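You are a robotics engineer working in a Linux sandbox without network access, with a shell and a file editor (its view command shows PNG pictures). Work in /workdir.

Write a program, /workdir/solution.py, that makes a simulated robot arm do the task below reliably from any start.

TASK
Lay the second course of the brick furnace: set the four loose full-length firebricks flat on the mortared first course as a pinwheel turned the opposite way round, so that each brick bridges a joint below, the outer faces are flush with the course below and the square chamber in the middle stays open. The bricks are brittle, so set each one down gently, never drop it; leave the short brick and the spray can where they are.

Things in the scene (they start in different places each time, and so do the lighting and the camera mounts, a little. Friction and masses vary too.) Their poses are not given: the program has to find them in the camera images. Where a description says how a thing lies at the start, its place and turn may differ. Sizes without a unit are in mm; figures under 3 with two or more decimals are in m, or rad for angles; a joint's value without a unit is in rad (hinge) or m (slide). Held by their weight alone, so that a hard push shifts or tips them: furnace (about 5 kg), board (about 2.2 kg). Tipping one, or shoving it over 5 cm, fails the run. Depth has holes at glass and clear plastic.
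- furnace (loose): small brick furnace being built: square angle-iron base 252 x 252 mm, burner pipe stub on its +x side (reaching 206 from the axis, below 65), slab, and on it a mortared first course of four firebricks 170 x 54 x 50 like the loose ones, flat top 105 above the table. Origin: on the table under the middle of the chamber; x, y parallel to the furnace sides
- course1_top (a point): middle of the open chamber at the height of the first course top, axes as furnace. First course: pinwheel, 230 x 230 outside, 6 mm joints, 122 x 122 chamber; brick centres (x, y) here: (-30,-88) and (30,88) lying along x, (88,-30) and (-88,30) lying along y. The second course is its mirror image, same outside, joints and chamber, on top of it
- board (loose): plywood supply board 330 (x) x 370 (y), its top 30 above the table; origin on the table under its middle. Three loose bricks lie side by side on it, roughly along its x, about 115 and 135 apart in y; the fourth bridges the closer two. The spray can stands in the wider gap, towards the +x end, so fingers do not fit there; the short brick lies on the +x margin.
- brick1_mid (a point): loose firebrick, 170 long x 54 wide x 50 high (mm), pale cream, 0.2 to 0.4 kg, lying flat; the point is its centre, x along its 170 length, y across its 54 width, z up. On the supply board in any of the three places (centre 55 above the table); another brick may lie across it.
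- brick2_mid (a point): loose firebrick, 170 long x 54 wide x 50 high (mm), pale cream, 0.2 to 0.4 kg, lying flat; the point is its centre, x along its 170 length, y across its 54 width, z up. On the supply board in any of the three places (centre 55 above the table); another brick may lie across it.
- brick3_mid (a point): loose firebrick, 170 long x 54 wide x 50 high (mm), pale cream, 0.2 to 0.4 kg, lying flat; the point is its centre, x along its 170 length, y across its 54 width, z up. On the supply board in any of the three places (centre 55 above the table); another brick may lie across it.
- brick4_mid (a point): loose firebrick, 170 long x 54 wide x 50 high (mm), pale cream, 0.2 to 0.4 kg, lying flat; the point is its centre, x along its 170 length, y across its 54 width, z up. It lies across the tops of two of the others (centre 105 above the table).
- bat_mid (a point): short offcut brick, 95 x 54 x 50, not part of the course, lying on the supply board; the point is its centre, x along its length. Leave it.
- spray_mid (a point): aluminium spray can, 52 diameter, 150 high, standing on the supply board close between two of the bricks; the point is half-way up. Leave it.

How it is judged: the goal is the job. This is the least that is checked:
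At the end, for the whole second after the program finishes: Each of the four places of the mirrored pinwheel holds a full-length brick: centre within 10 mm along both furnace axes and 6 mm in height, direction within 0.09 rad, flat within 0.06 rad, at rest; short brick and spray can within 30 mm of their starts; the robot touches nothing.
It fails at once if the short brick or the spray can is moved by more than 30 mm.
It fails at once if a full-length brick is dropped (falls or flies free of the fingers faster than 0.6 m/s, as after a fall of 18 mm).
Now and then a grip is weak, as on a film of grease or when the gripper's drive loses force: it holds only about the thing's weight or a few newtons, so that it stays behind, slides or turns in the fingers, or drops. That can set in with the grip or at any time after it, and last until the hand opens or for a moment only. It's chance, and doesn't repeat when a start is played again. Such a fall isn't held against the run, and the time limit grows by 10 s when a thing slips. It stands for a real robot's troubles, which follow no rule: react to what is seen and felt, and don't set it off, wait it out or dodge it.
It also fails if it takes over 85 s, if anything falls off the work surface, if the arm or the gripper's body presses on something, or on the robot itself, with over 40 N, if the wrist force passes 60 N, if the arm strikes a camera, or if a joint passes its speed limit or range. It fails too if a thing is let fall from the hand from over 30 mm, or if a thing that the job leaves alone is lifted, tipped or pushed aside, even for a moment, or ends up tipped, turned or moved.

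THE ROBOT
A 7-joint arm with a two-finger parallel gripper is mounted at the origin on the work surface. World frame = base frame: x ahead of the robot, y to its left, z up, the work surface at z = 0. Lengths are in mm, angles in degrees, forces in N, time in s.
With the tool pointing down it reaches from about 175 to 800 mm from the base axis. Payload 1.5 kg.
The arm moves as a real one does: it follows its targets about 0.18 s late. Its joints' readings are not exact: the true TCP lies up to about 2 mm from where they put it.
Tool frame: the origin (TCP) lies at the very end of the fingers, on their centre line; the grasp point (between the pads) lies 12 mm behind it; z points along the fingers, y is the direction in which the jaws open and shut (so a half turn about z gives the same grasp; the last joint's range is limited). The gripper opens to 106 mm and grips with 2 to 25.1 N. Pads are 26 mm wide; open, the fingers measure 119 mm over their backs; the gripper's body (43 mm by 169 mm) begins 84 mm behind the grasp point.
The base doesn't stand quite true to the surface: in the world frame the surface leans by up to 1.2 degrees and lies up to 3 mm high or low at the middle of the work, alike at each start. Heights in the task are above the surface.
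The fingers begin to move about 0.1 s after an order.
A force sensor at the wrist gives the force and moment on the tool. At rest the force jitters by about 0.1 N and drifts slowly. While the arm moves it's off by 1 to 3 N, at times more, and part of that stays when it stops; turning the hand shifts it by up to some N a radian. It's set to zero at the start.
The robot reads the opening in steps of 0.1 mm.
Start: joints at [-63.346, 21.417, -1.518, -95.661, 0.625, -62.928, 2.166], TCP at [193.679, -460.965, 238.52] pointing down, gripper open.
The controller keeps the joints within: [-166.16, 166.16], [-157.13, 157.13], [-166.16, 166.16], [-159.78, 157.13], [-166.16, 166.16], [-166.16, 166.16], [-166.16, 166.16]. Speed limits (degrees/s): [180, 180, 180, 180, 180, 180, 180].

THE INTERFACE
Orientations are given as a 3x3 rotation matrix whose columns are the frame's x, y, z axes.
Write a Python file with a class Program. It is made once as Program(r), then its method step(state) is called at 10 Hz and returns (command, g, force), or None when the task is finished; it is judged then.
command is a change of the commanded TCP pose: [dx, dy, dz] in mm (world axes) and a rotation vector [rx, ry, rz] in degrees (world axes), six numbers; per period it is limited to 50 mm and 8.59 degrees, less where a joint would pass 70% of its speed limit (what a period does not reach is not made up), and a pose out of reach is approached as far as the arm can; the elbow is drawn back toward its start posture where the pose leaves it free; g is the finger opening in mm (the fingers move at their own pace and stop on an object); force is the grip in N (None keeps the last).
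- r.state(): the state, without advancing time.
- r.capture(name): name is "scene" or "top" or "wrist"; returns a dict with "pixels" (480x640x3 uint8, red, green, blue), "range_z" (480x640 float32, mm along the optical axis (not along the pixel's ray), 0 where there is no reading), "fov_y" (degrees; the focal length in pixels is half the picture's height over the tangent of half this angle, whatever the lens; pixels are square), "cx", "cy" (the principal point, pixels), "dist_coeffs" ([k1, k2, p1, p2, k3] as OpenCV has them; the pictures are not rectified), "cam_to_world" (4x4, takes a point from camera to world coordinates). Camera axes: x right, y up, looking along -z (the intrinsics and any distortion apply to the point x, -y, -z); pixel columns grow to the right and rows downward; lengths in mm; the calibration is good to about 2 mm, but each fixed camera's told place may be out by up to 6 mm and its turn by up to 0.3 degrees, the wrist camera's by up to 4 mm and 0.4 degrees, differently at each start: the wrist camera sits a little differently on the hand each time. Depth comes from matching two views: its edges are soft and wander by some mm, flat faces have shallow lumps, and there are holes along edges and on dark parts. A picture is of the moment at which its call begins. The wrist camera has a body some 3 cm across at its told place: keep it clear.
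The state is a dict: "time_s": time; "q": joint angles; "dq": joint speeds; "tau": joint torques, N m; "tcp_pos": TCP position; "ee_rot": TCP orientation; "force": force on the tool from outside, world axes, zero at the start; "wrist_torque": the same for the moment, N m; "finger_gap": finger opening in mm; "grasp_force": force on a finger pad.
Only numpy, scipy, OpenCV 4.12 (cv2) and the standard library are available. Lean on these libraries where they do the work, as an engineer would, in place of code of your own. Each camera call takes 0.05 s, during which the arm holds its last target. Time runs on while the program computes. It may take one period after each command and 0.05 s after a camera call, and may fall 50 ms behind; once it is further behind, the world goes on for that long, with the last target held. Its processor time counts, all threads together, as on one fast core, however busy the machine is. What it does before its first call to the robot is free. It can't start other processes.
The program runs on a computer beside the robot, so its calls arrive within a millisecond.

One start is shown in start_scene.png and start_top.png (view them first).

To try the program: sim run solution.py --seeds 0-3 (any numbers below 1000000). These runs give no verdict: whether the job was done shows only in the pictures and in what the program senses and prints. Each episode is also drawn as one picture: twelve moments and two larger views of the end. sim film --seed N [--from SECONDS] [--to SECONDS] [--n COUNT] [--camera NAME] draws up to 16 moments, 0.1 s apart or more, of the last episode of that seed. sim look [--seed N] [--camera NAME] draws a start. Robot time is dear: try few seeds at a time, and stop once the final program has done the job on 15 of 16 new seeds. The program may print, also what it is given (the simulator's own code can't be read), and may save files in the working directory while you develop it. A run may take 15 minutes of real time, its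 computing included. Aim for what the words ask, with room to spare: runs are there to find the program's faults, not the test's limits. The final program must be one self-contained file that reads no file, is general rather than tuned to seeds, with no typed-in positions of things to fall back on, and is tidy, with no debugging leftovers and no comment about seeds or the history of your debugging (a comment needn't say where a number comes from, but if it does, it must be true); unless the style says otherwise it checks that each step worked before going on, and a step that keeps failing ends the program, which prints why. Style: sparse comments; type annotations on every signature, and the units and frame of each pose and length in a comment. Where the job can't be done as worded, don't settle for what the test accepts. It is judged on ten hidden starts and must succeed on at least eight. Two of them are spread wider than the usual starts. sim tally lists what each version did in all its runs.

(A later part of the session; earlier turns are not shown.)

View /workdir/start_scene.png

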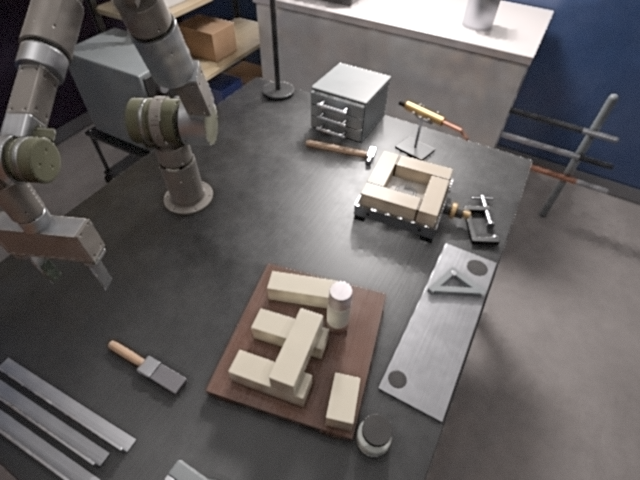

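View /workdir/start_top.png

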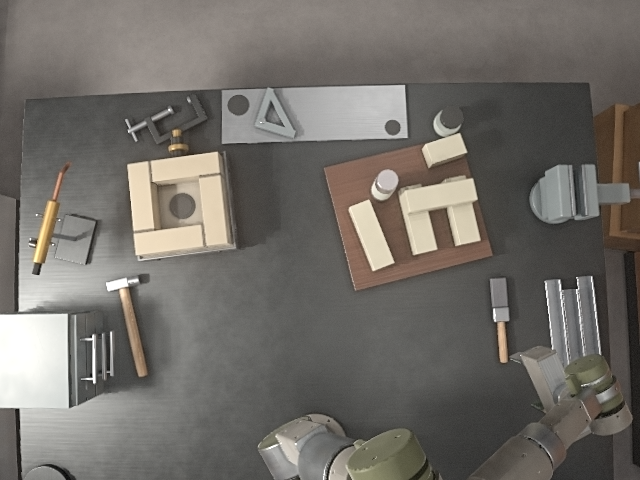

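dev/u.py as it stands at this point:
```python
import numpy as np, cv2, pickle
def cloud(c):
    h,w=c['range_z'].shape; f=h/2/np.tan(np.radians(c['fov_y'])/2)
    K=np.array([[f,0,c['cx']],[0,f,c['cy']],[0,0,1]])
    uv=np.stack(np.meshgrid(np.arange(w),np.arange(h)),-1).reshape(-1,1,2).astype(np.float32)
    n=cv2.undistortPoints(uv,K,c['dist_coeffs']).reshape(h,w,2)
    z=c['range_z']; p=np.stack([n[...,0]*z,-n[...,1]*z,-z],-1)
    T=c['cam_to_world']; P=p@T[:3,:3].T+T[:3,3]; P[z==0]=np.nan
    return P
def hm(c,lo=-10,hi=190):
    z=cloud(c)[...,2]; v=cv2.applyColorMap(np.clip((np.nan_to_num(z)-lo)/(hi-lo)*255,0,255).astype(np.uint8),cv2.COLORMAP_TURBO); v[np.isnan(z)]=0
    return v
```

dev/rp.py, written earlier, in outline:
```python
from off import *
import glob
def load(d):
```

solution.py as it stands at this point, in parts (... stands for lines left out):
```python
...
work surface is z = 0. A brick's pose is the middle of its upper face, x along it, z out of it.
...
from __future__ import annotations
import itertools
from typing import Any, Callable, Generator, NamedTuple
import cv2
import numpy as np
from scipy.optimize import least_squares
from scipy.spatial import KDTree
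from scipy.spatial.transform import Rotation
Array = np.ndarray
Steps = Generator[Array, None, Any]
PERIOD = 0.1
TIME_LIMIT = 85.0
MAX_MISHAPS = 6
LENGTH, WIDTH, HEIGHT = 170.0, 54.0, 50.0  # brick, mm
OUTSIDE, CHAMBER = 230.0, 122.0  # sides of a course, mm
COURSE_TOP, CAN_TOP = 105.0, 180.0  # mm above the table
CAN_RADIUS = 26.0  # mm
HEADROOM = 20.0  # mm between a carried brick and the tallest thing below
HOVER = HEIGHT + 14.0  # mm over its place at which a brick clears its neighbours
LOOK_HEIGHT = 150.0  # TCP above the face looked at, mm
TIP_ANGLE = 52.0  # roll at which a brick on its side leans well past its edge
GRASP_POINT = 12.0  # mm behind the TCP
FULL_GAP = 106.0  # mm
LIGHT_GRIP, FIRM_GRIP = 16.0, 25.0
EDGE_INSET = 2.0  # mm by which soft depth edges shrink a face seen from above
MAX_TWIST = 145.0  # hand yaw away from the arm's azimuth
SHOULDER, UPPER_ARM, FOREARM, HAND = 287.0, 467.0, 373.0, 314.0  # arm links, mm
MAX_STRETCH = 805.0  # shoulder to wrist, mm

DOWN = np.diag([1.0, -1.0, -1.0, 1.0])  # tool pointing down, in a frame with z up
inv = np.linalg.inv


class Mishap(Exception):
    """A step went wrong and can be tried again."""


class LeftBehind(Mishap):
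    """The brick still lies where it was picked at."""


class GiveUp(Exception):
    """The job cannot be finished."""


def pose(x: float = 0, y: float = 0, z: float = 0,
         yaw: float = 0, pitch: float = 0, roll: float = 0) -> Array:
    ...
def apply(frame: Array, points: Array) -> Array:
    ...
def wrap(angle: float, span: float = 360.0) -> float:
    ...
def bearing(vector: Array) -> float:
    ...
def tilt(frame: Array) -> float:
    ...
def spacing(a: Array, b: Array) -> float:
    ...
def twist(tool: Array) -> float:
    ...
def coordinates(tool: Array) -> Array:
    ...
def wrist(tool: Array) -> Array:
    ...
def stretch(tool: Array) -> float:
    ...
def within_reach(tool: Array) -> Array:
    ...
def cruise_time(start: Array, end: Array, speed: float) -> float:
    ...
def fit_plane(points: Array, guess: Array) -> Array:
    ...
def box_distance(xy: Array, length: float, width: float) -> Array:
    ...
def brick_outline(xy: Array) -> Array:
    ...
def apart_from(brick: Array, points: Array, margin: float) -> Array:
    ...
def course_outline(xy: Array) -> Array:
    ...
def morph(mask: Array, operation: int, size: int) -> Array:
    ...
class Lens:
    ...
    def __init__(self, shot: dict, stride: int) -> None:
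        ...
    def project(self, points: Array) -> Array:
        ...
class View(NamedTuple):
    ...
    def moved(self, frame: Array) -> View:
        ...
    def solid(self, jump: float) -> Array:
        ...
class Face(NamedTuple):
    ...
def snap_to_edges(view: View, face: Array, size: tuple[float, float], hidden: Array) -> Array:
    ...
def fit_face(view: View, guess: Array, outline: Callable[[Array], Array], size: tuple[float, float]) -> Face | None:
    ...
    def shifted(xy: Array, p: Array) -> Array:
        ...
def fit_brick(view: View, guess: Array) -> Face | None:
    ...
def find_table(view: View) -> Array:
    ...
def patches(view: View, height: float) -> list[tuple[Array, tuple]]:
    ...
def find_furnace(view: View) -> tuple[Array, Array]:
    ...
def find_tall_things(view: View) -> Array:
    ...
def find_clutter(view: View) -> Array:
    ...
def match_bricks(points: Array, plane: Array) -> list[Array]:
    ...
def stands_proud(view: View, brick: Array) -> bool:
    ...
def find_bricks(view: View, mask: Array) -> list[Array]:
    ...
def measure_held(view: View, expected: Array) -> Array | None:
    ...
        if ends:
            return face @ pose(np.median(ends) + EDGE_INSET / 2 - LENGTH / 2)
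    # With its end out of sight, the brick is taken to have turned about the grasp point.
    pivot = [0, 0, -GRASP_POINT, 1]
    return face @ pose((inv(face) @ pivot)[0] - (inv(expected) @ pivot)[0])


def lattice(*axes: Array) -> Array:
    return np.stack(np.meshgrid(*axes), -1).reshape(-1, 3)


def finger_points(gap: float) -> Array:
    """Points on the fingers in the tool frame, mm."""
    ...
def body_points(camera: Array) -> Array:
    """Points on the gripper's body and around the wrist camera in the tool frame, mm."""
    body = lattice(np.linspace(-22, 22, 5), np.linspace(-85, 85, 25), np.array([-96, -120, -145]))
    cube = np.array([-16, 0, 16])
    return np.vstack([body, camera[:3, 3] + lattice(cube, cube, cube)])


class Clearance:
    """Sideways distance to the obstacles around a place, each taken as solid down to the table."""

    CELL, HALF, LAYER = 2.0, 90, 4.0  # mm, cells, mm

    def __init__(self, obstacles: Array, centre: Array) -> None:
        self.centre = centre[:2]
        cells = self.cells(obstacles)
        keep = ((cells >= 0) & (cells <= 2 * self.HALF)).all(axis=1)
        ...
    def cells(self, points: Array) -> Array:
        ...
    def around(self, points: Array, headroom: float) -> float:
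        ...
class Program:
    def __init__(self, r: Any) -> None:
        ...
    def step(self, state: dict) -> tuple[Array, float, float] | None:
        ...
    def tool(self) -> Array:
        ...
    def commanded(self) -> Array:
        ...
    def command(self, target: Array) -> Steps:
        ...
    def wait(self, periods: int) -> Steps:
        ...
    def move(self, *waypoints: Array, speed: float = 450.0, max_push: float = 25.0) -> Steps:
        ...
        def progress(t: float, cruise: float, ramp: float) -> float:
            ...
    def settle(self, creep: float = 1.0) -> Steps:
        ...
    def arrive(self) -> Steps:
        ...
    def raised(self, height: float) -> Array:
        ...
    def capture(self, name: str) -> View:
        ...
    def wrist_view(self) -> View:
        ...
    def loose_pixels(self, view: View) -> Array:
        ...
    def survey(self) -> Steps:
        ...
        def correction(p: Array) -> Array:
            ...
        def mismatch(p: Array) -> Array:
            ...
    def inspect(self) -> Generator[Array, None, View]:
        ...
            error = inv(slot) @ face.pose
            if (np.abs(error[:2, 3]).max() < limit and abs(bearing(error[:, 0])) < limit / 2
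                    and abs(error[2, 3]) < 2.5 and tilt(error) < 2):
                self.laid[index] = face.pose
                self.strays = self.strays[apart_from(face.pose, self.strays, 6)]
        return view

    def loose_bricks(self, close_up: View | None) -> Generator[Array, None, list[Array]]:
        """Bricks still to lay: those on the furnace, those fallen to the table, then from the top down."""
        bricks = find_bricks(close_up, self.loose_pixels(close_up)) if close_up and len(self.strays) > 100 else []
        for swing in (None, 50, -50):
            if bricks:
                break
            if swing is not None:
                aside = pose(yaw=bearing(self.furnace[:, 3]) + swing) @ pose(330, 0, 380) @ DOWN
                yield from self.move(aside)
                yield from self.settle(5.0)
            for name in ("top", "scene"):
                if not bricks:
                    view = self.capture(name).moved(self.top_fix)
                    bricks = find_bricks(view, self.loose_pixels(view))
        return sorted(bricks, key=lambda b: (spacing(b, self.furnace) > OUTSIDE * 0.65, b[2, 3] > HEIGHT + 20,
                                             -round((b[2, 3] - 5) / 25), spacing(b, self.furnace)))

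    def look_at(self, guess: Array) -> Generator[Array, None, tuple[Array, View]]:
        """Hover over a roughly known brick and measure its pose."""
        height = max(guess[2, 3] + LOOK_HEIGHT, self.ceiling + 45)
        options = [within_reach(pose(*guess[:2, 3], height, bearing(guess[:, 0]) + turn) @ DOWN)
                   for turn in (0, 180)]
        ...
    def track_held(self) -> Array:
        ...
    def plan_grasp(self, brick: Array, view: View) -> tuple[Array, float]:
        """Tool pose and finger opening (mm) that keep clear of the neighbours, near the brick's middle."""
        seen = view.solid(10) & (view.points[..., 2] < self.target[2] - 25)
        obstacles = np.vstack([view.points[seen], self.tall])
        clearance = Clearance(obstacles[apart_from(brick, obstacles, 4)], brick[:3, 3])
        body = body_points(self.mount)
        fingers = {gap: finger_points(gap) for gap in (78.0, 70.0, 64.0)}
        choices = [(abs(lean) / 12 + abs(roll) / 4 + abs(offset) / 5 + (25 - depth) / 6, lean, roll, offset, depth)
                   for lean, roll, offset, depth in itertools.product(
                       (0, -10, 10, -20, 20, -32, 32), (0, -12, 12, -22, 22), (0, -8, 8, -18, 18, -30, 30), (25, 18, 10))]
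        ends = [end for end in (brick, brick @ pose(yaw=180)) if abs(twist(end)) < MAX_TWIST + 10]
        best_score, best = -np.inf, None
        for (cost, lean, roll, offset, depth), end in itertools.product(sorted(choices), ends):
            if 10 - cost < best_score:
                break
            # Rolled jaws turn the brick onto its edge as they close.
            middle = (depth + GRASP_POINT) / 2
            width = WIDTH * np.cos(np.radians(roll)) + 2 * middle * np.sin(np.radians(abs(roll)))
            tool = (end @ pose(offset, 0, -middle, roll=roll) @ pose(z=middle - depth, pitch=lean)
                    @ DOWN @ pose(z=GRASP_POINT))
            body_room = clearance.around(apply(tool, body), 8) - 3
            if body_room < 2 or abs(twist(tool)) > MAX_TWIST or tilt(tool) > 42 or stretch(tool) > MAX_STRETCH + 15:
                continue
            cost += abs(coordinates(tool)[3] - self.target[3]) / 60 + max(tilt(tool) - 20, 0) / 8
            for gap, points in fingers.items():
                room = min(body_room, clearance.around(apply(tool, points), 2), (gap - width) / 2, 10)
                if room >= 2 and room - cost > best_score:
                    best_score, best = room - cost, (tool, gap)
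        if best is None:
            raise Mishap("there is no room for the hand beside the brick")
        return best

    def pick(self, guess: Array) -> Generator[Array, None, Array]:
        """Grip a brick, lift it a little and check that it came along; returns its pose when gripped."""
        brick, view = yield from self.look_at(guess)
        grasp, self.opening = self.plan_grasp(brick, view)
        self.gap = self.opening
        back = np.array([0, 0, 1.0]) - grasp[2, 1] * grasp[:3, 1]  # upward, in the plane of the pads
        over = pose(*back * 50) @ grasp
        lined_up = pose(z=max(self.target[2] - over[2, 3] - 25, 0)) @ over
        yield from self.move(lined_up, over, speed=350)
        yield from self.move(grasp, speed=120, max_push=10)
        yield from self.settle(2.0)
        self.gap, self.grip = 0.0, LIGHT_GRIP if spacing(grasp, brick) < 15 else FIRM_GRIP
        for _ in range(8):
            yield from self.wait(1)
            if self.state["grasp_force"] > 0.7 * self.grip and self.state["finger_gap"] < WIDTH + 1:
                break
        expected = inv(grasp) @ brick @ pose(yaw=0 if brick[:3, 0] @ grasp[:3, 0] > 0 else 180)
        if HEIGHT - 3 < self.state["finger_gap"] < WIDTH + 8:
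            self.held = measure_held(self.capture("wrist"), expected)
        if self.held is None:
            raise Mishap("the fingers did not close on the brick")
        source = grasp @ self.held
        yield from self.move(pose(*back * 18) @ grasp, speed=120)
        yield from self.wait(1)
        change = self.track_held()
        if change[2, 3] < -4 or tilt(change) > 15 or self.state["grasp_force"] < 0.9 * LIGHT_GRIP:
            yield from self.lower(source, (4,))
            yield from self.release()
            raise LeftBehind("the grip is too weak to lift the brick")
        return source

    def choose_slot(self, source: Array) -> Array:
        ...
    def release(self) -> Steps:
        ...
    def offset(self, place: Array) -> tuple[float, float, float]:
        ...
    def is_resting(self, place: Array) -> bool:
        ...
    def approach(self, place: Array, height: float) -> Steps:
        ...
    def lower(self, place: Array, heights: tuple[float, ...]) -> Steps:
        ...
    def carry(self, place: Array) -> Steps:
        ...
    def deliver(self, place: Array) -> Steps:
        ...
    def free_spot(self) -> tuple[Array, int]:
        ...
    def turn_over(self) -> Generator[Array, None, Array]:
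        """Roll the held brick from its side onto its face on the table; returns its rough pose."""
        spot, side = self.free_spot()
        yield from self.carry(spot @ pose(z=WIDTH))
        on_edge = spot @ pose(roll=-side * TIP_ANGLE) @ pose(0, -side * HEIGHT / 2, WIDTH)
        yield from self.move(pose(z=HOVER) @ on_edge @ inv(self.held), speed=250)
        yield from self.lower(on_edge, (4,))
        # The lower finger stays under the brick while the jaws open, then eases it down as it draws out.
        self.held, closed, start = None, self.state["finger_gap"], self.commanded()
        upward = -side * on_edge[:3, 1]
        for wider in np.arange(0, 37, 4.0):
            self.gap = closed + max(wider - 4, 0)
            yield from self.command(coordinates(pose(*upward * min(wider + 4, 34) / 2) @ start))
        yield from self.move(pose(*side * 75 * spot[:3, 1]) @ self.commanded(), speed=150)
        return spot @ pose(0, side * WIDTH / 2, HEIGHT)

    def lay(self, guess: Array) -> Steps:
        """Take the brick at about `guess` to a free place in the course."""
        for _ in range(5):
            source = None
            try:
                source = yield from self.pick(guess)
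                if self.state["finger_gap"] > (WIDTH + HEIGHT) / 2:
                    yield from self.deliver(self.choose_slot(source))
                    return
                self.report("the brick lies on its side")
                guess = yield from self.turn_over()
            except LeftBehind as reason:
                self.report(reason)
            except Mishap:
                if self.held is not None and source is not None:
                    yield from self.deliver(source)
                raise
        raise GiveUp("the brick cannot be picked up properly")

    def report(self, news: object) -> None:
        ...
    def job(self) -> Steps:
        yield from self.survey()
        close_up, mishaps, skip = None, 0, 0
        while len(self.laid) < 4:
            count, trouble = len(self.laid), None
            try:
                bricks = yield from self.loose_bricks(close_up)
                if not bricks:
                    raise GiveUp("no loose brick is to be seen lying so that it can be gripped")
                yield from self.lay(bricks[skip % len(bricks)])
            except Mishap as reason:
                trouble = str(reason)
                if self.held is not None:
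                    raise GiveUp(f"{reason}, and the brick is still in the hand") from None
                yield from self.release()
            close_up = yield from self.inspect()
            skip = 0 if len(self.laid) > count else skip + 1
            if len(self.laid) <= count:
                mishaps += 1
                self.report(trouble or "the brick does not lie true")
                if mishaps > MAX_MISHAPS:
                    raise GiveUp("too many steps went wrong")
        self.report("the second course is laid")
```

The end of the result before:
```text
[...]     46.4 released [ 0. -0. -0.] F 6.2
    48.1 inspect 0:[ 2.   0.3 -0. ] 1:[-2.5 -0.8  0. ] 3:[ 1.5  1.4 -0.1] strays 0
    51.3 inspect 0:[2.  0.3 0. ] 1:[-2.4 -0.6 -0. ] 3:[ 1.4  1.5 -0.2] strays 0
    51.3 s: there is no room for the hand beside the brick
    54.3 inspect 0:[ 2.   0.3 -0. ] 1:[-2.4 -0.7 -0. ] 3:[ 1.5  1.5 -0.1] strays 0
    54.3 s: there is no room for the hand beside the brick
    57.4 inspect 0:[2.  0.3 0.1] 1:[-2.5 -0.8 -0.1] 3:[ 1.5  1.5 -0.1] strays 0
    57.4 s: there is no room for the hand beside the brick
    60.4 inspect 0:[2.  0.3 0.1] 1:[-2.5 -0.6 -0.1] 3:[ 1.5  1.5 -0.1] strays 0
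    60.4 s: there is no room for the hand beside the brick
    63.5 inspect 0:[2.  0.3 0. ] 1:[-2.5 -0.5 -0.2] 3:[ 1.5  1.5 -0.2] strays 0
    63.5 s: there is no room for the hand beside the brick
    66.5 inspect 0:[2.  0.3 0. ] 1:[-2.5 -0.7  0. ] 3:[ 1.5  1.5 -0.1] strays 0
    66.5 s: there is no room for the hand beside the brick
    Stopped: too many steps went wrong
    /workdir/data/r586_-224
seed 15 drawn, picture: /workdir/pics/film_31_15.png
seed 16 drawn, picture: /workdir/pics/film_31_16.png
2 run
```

```bash
cd /workdir; sim film --seed 17 --from 14 --to 19.5 --n 16 --camera wrist; cd dev; python3 - <<'E'
from u import *
import glob
fs=sorted(glob.glob('/workdir/data/r586*/*look*'))[-1:]+sorted(glob.glob('/workdir/data/r586*/*top_loose*'))[3:4]+sorted(glob.glob('/workdir/data/r536*/*look*'))[-1:]
D=[pickle.load(open(f,'rb'))[2] for f in fs]
cv2.imwrite('/workdir/a.png',np.vstack([np.hstack([d['pixels'][...,::-1] for d in D]),np.hstack([hm(d) for d in D])]))
E
ls ../pics
```

View /workdir/a.png

View /workdir/pics/part_2_17.png

```text
picture: /workdir/pics/part_2_17.png
film_11_0.png
film_11_1.png
film_11_2.png
film_13_0.png
film_13_1.png
film_17_2.png
film_17_3.png
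film_17_4.png
film_17_5.png
film_25_10.png
film_25_11.png
film_25_12.png
film_25_13.png
film_25_6.png
film_25_7.png
film_25_8.png
film_25_9.png
film_26_14.png
film_28_15.png
film_28_16.png
film_29_17.png
film_31_15.png
film_31_16.png
part_0_0.png
part_1_15.png
part_2_17.png
```

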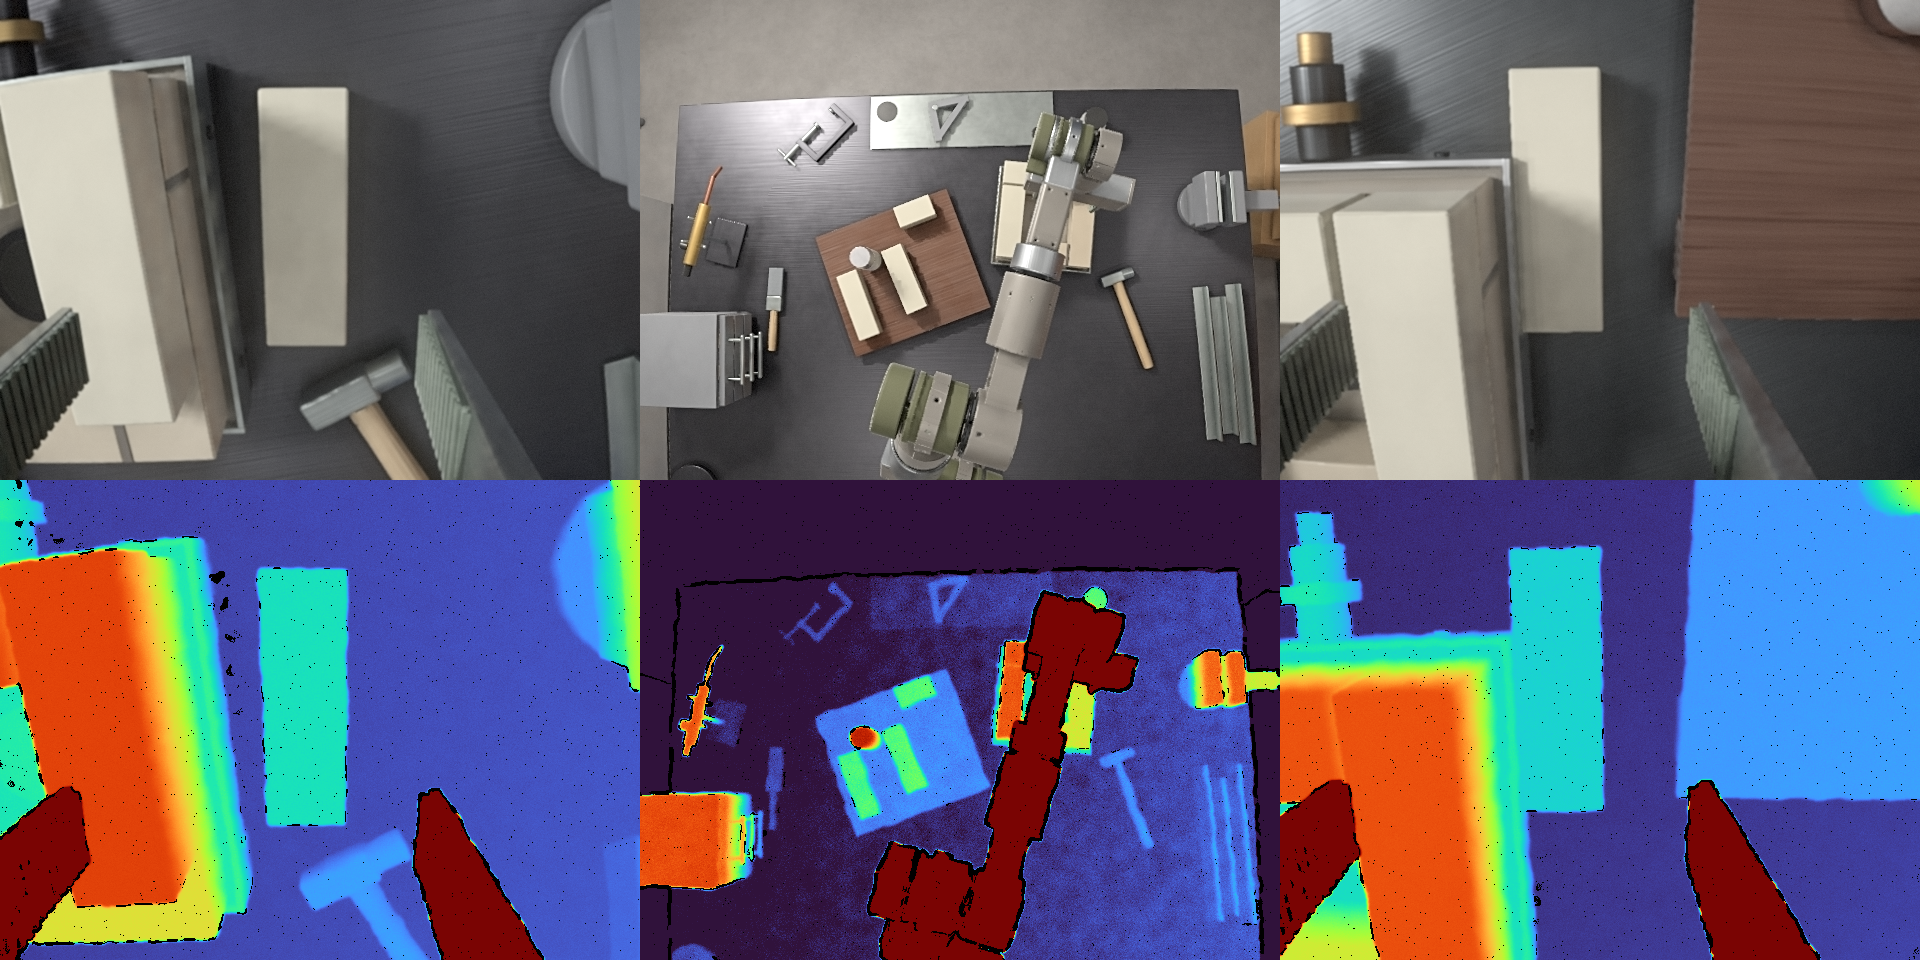

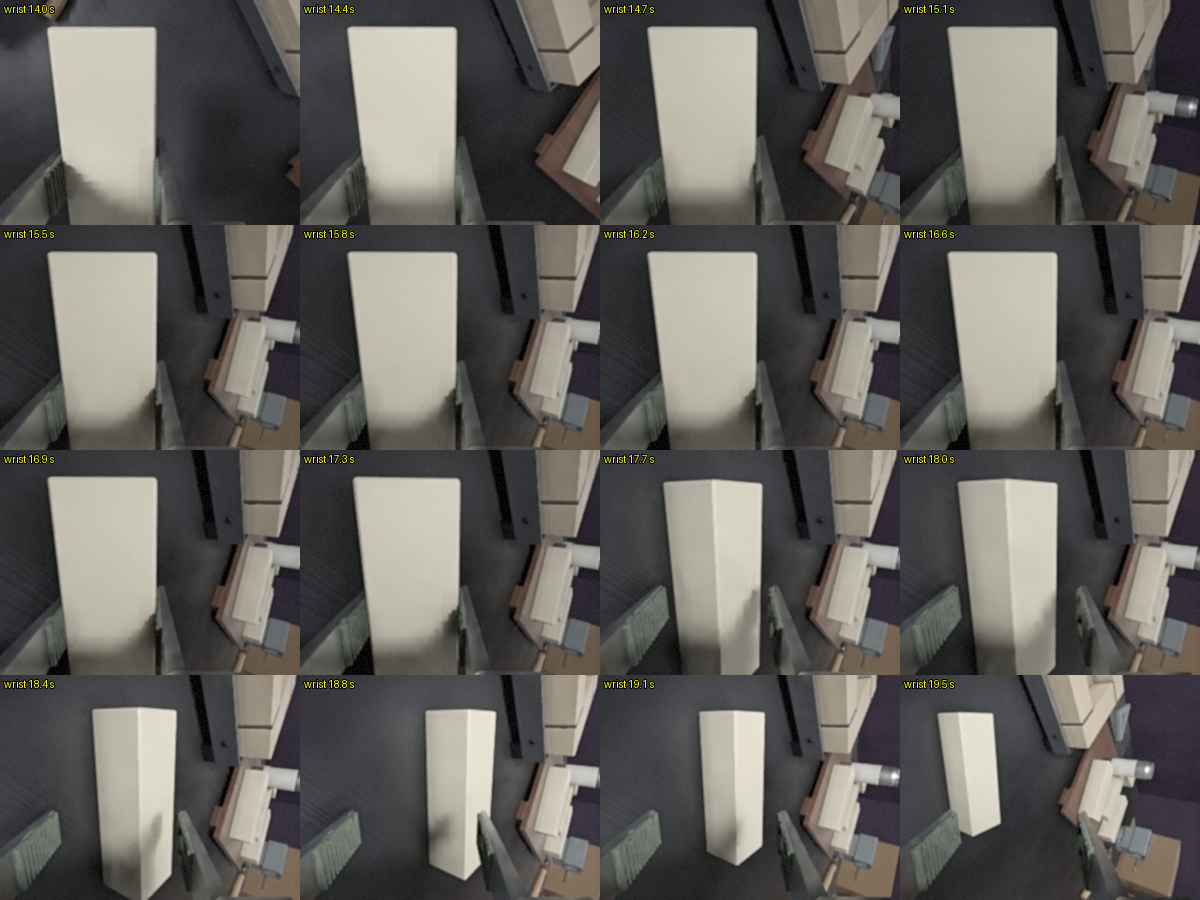

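```bash
cd /workdir; python3 - <<'E'
s=open('solution.py').read()
a=s.index("        # The lower finger stays under"); b=s.index("        return spot @ pose(0, side * WIDTH")
s=s[:a]+'''        # The hand rises as the jaws open, so that the lower finger draws out level and eases the brick down.
        self.held, closed, start = None, self.state["finger_gap"], self.commanded()
        away = side * spot[:3, 1]
        for wider in np.arange(0, 29, 4.0):
            self.gap = closed + wider
            rise = min(wider + 2, 28) / 2 * np.sin(np.radians(TIP_ANGLE))
            yield from self.command(coordinates(pose(z=rise) @ pose(*away * (wider + 4) / 2) @ start))
        yield from self.move(pose(*away * 55) @ self.commanded(), speed=150)
'''+s[b:]
s=s.replace("TIP_ANGLE = 52.0","TIP_ANGLE = 54.0")
s=s.replace('''    """The brick still lies where it was picked at."""
''','''    """The brick was not taken along, and lies at about the pose `brick`."""

    def __init__(self, reason: str, brick: Array) -> None:
        super().__init__(reason)
        self.brick = brick
''')
s=s.replace('LeftBehind("the grip is too weak to lift the brick")','LeftBehind("the grip is too weak to lift the brick", brick)')
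s=s.replace("""                self.report(reason)
""","""                self.report(reason)
                guess = reason.brick
""")
s=s.replace("""        choices = [(abs(lean) / 12 + abs(roll) / 4 + abs(offset) / 5 + (25 - depth) / 6, lean, roll, offset, depth)
                   for lean, roll, offset, depth in itertools.product(
                       (0, -10, 10, -20, 20, -32, 32), (0, -12, 12, -22, 22), (0, -8, 8, -18, 18, -30, 30), (25, 18, 10))]
""","""        nose = lattice(np.arange(0, LENGTH / 2, 10), np.array([-20, 0, 20]), np.array([10 - HEIGHT]))
        choices = [(abs(lean) / 12 + abs(roll) / 4 + abs(offset) / 5 + (25 - depth) / 6, lean, roll, offset, depth)
                   for lean, roll, offset, depth in itertools.product(
                       both_ways(10, 20, 32), both_ways(12, 22, 32), both_ways(8, 18, 30, 50, 65), (25, 18, 10))
                   if abs(offset) <= MAX_OFFSET or roll == 0]
""")
s=s.replace("""            cost += abs(coordinates(tool)""","""            if abs(offset) > MAX_OFFSET:
                pulled = pose(*end[:3, 0] * offset)
                swept = np.vstack([apply(end, nose * [np.sign(offset), 1, 1]), apply(tool, body),
                                   apply(tool, fingers[78.0])])
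                if clearance.around(apply(pulled, swept), 0) < 2:
                    continue
            cost += abs(coordinates(tool)""")
s=s.replace("def lattice(","def both_ways(*sizes: float) -> list[float]:\n    return [0, *sizes, *(-size for size in sizes)]\n\n\ndef lattice(")
s=s.replace("FULL_GAP = ","MAX_OFFSET = 35.0  # mm from its middle beyond which a brick would turn in the fingers\nFULL_GAP = ",1)
s=s.replace("""        expected = inv(grasp) @ brick @""","""        along = brick[:3, 0] @ (grasp[:3, 3] - GRASP_POINT * grasp[:3, 2] - brick[:3, 3])
        if abs(along) > MAX_OFFSET:
            pull = pose(*brick[:3, 0] * along)
            yield from self.move(pose(z=1.5) @ pull @ grasp, speed=100, max_push=15)
            yield from self.settle(2.0)
            yield from self.release()
            raise LeftBehind("the brick is drawn out by its end for a better grip", pull @ brick)
        expected = inv(grasp) @ brick @""")
a=s.index("    def loose_bricks"); b=s.index("        return sorted(bricks")
s=s[:a]+'''    def loose_bricks(self, close_up: View | None) -> Generator[Array, None, list[Array]]:
        """Bricks still to lay: those on the furnace, those fallen to the table, then from the top down.

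        After a mishap, `close_up` shows the furnace, and every brick is searched for.
        """
        bricks = [] if close_up is None else find_bricks(close_up, self.loose_pixels(close_up))
        wanted = 1 if close_up is None else 4 - len(self.laid)
        for name, swing in (("top", 0), ("scene", 0), ("top", 50), ("top", -50)):
            if len(bricks) >= wanted or (bricks and swing < 0):
                break
            if swing:
                yield from self.move(pose(yaw=bearing(self.furnace[:, 3]) + swing) @ pose(330, 0, 380) @ DOWN)
                yield from self.settle(8.0)
            view = self.capture(name).moved(self.top_fix)
            bricks += [new for new in find_bricks(view, self.loose_pixels(view))
                       if all(np.linalg.norm((new - old)[:3, 3]) > 40 for old in bricks)]
'''+s[b:]
s=s.replace("""            close_up = yield from self.inspect()
            skip = 0 if len(self.laid) > count else skip + 1
            if len(self.laid) <= count:
                mishaps += 1
""","""            view = yield from self.inspect()
            if len(self.laid) > count:
                close_up, stuck = view if len(self.strays) > 100 else None, 0
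            else:
                close_up, stuck, mishaps = view, stuck + 1, mishaps + 1
""").replace("close_up, mishaps, skip = None, 0, 0","close_up, mishaps, stuck = None, 0, 0").replace("bricks[skip % len(bricks)]","bricks[max(stuck - 1, 0) % len(bricks)]")
s=s.replace("    CELL, HALF, LAYER = 2.0, 90, 4.0","    CELL, HALF, LAYER = 2.0, 110, 4.0")
open('solution.py','w').write(s)
E
sed -i 's/50.,54.,55./50.,54.,58./; s/54.,50.,52./54.,50.,54./' dev/side.py
cat > dev/pg.py <<'E'
from rp import *
for d in sys.argv[1:]:
    p,r,log=load(d); f=sorted(glob.glob(d+'/*look*'))[-1]; v=view(p,r,f); p.target=S.coordinates(p.tool())
    b=min(S.find_bricks(v,p.loose_pixels(v)),key=lambda b:S.spacing(b,p.tool())); b=S.fit_brick(v,b).pose; t=time.time()
    try: g,gap=p.plan_grasp(b,v); print(c6(b),c6(S.inv(b)@g@S.DOWN),gap,time.time()-t)
    except S.Mishap as e: print(e,time.time()-t)
E
cd dev; python3 pg.py ../data/r586* ../data/r536*
```

```text
[ 580.3 -407.4   50.   168.3    0.1   -0.1] [ -8.   -4.1 -21.2 180.    0.   22. ] 78.0 0.12096571922302246
[568.3 -35.3  50.2 159.3  -0.    0. ] [-65.   0. -37. 180.   0.   0.] 78.0 0.11840057373046875
```

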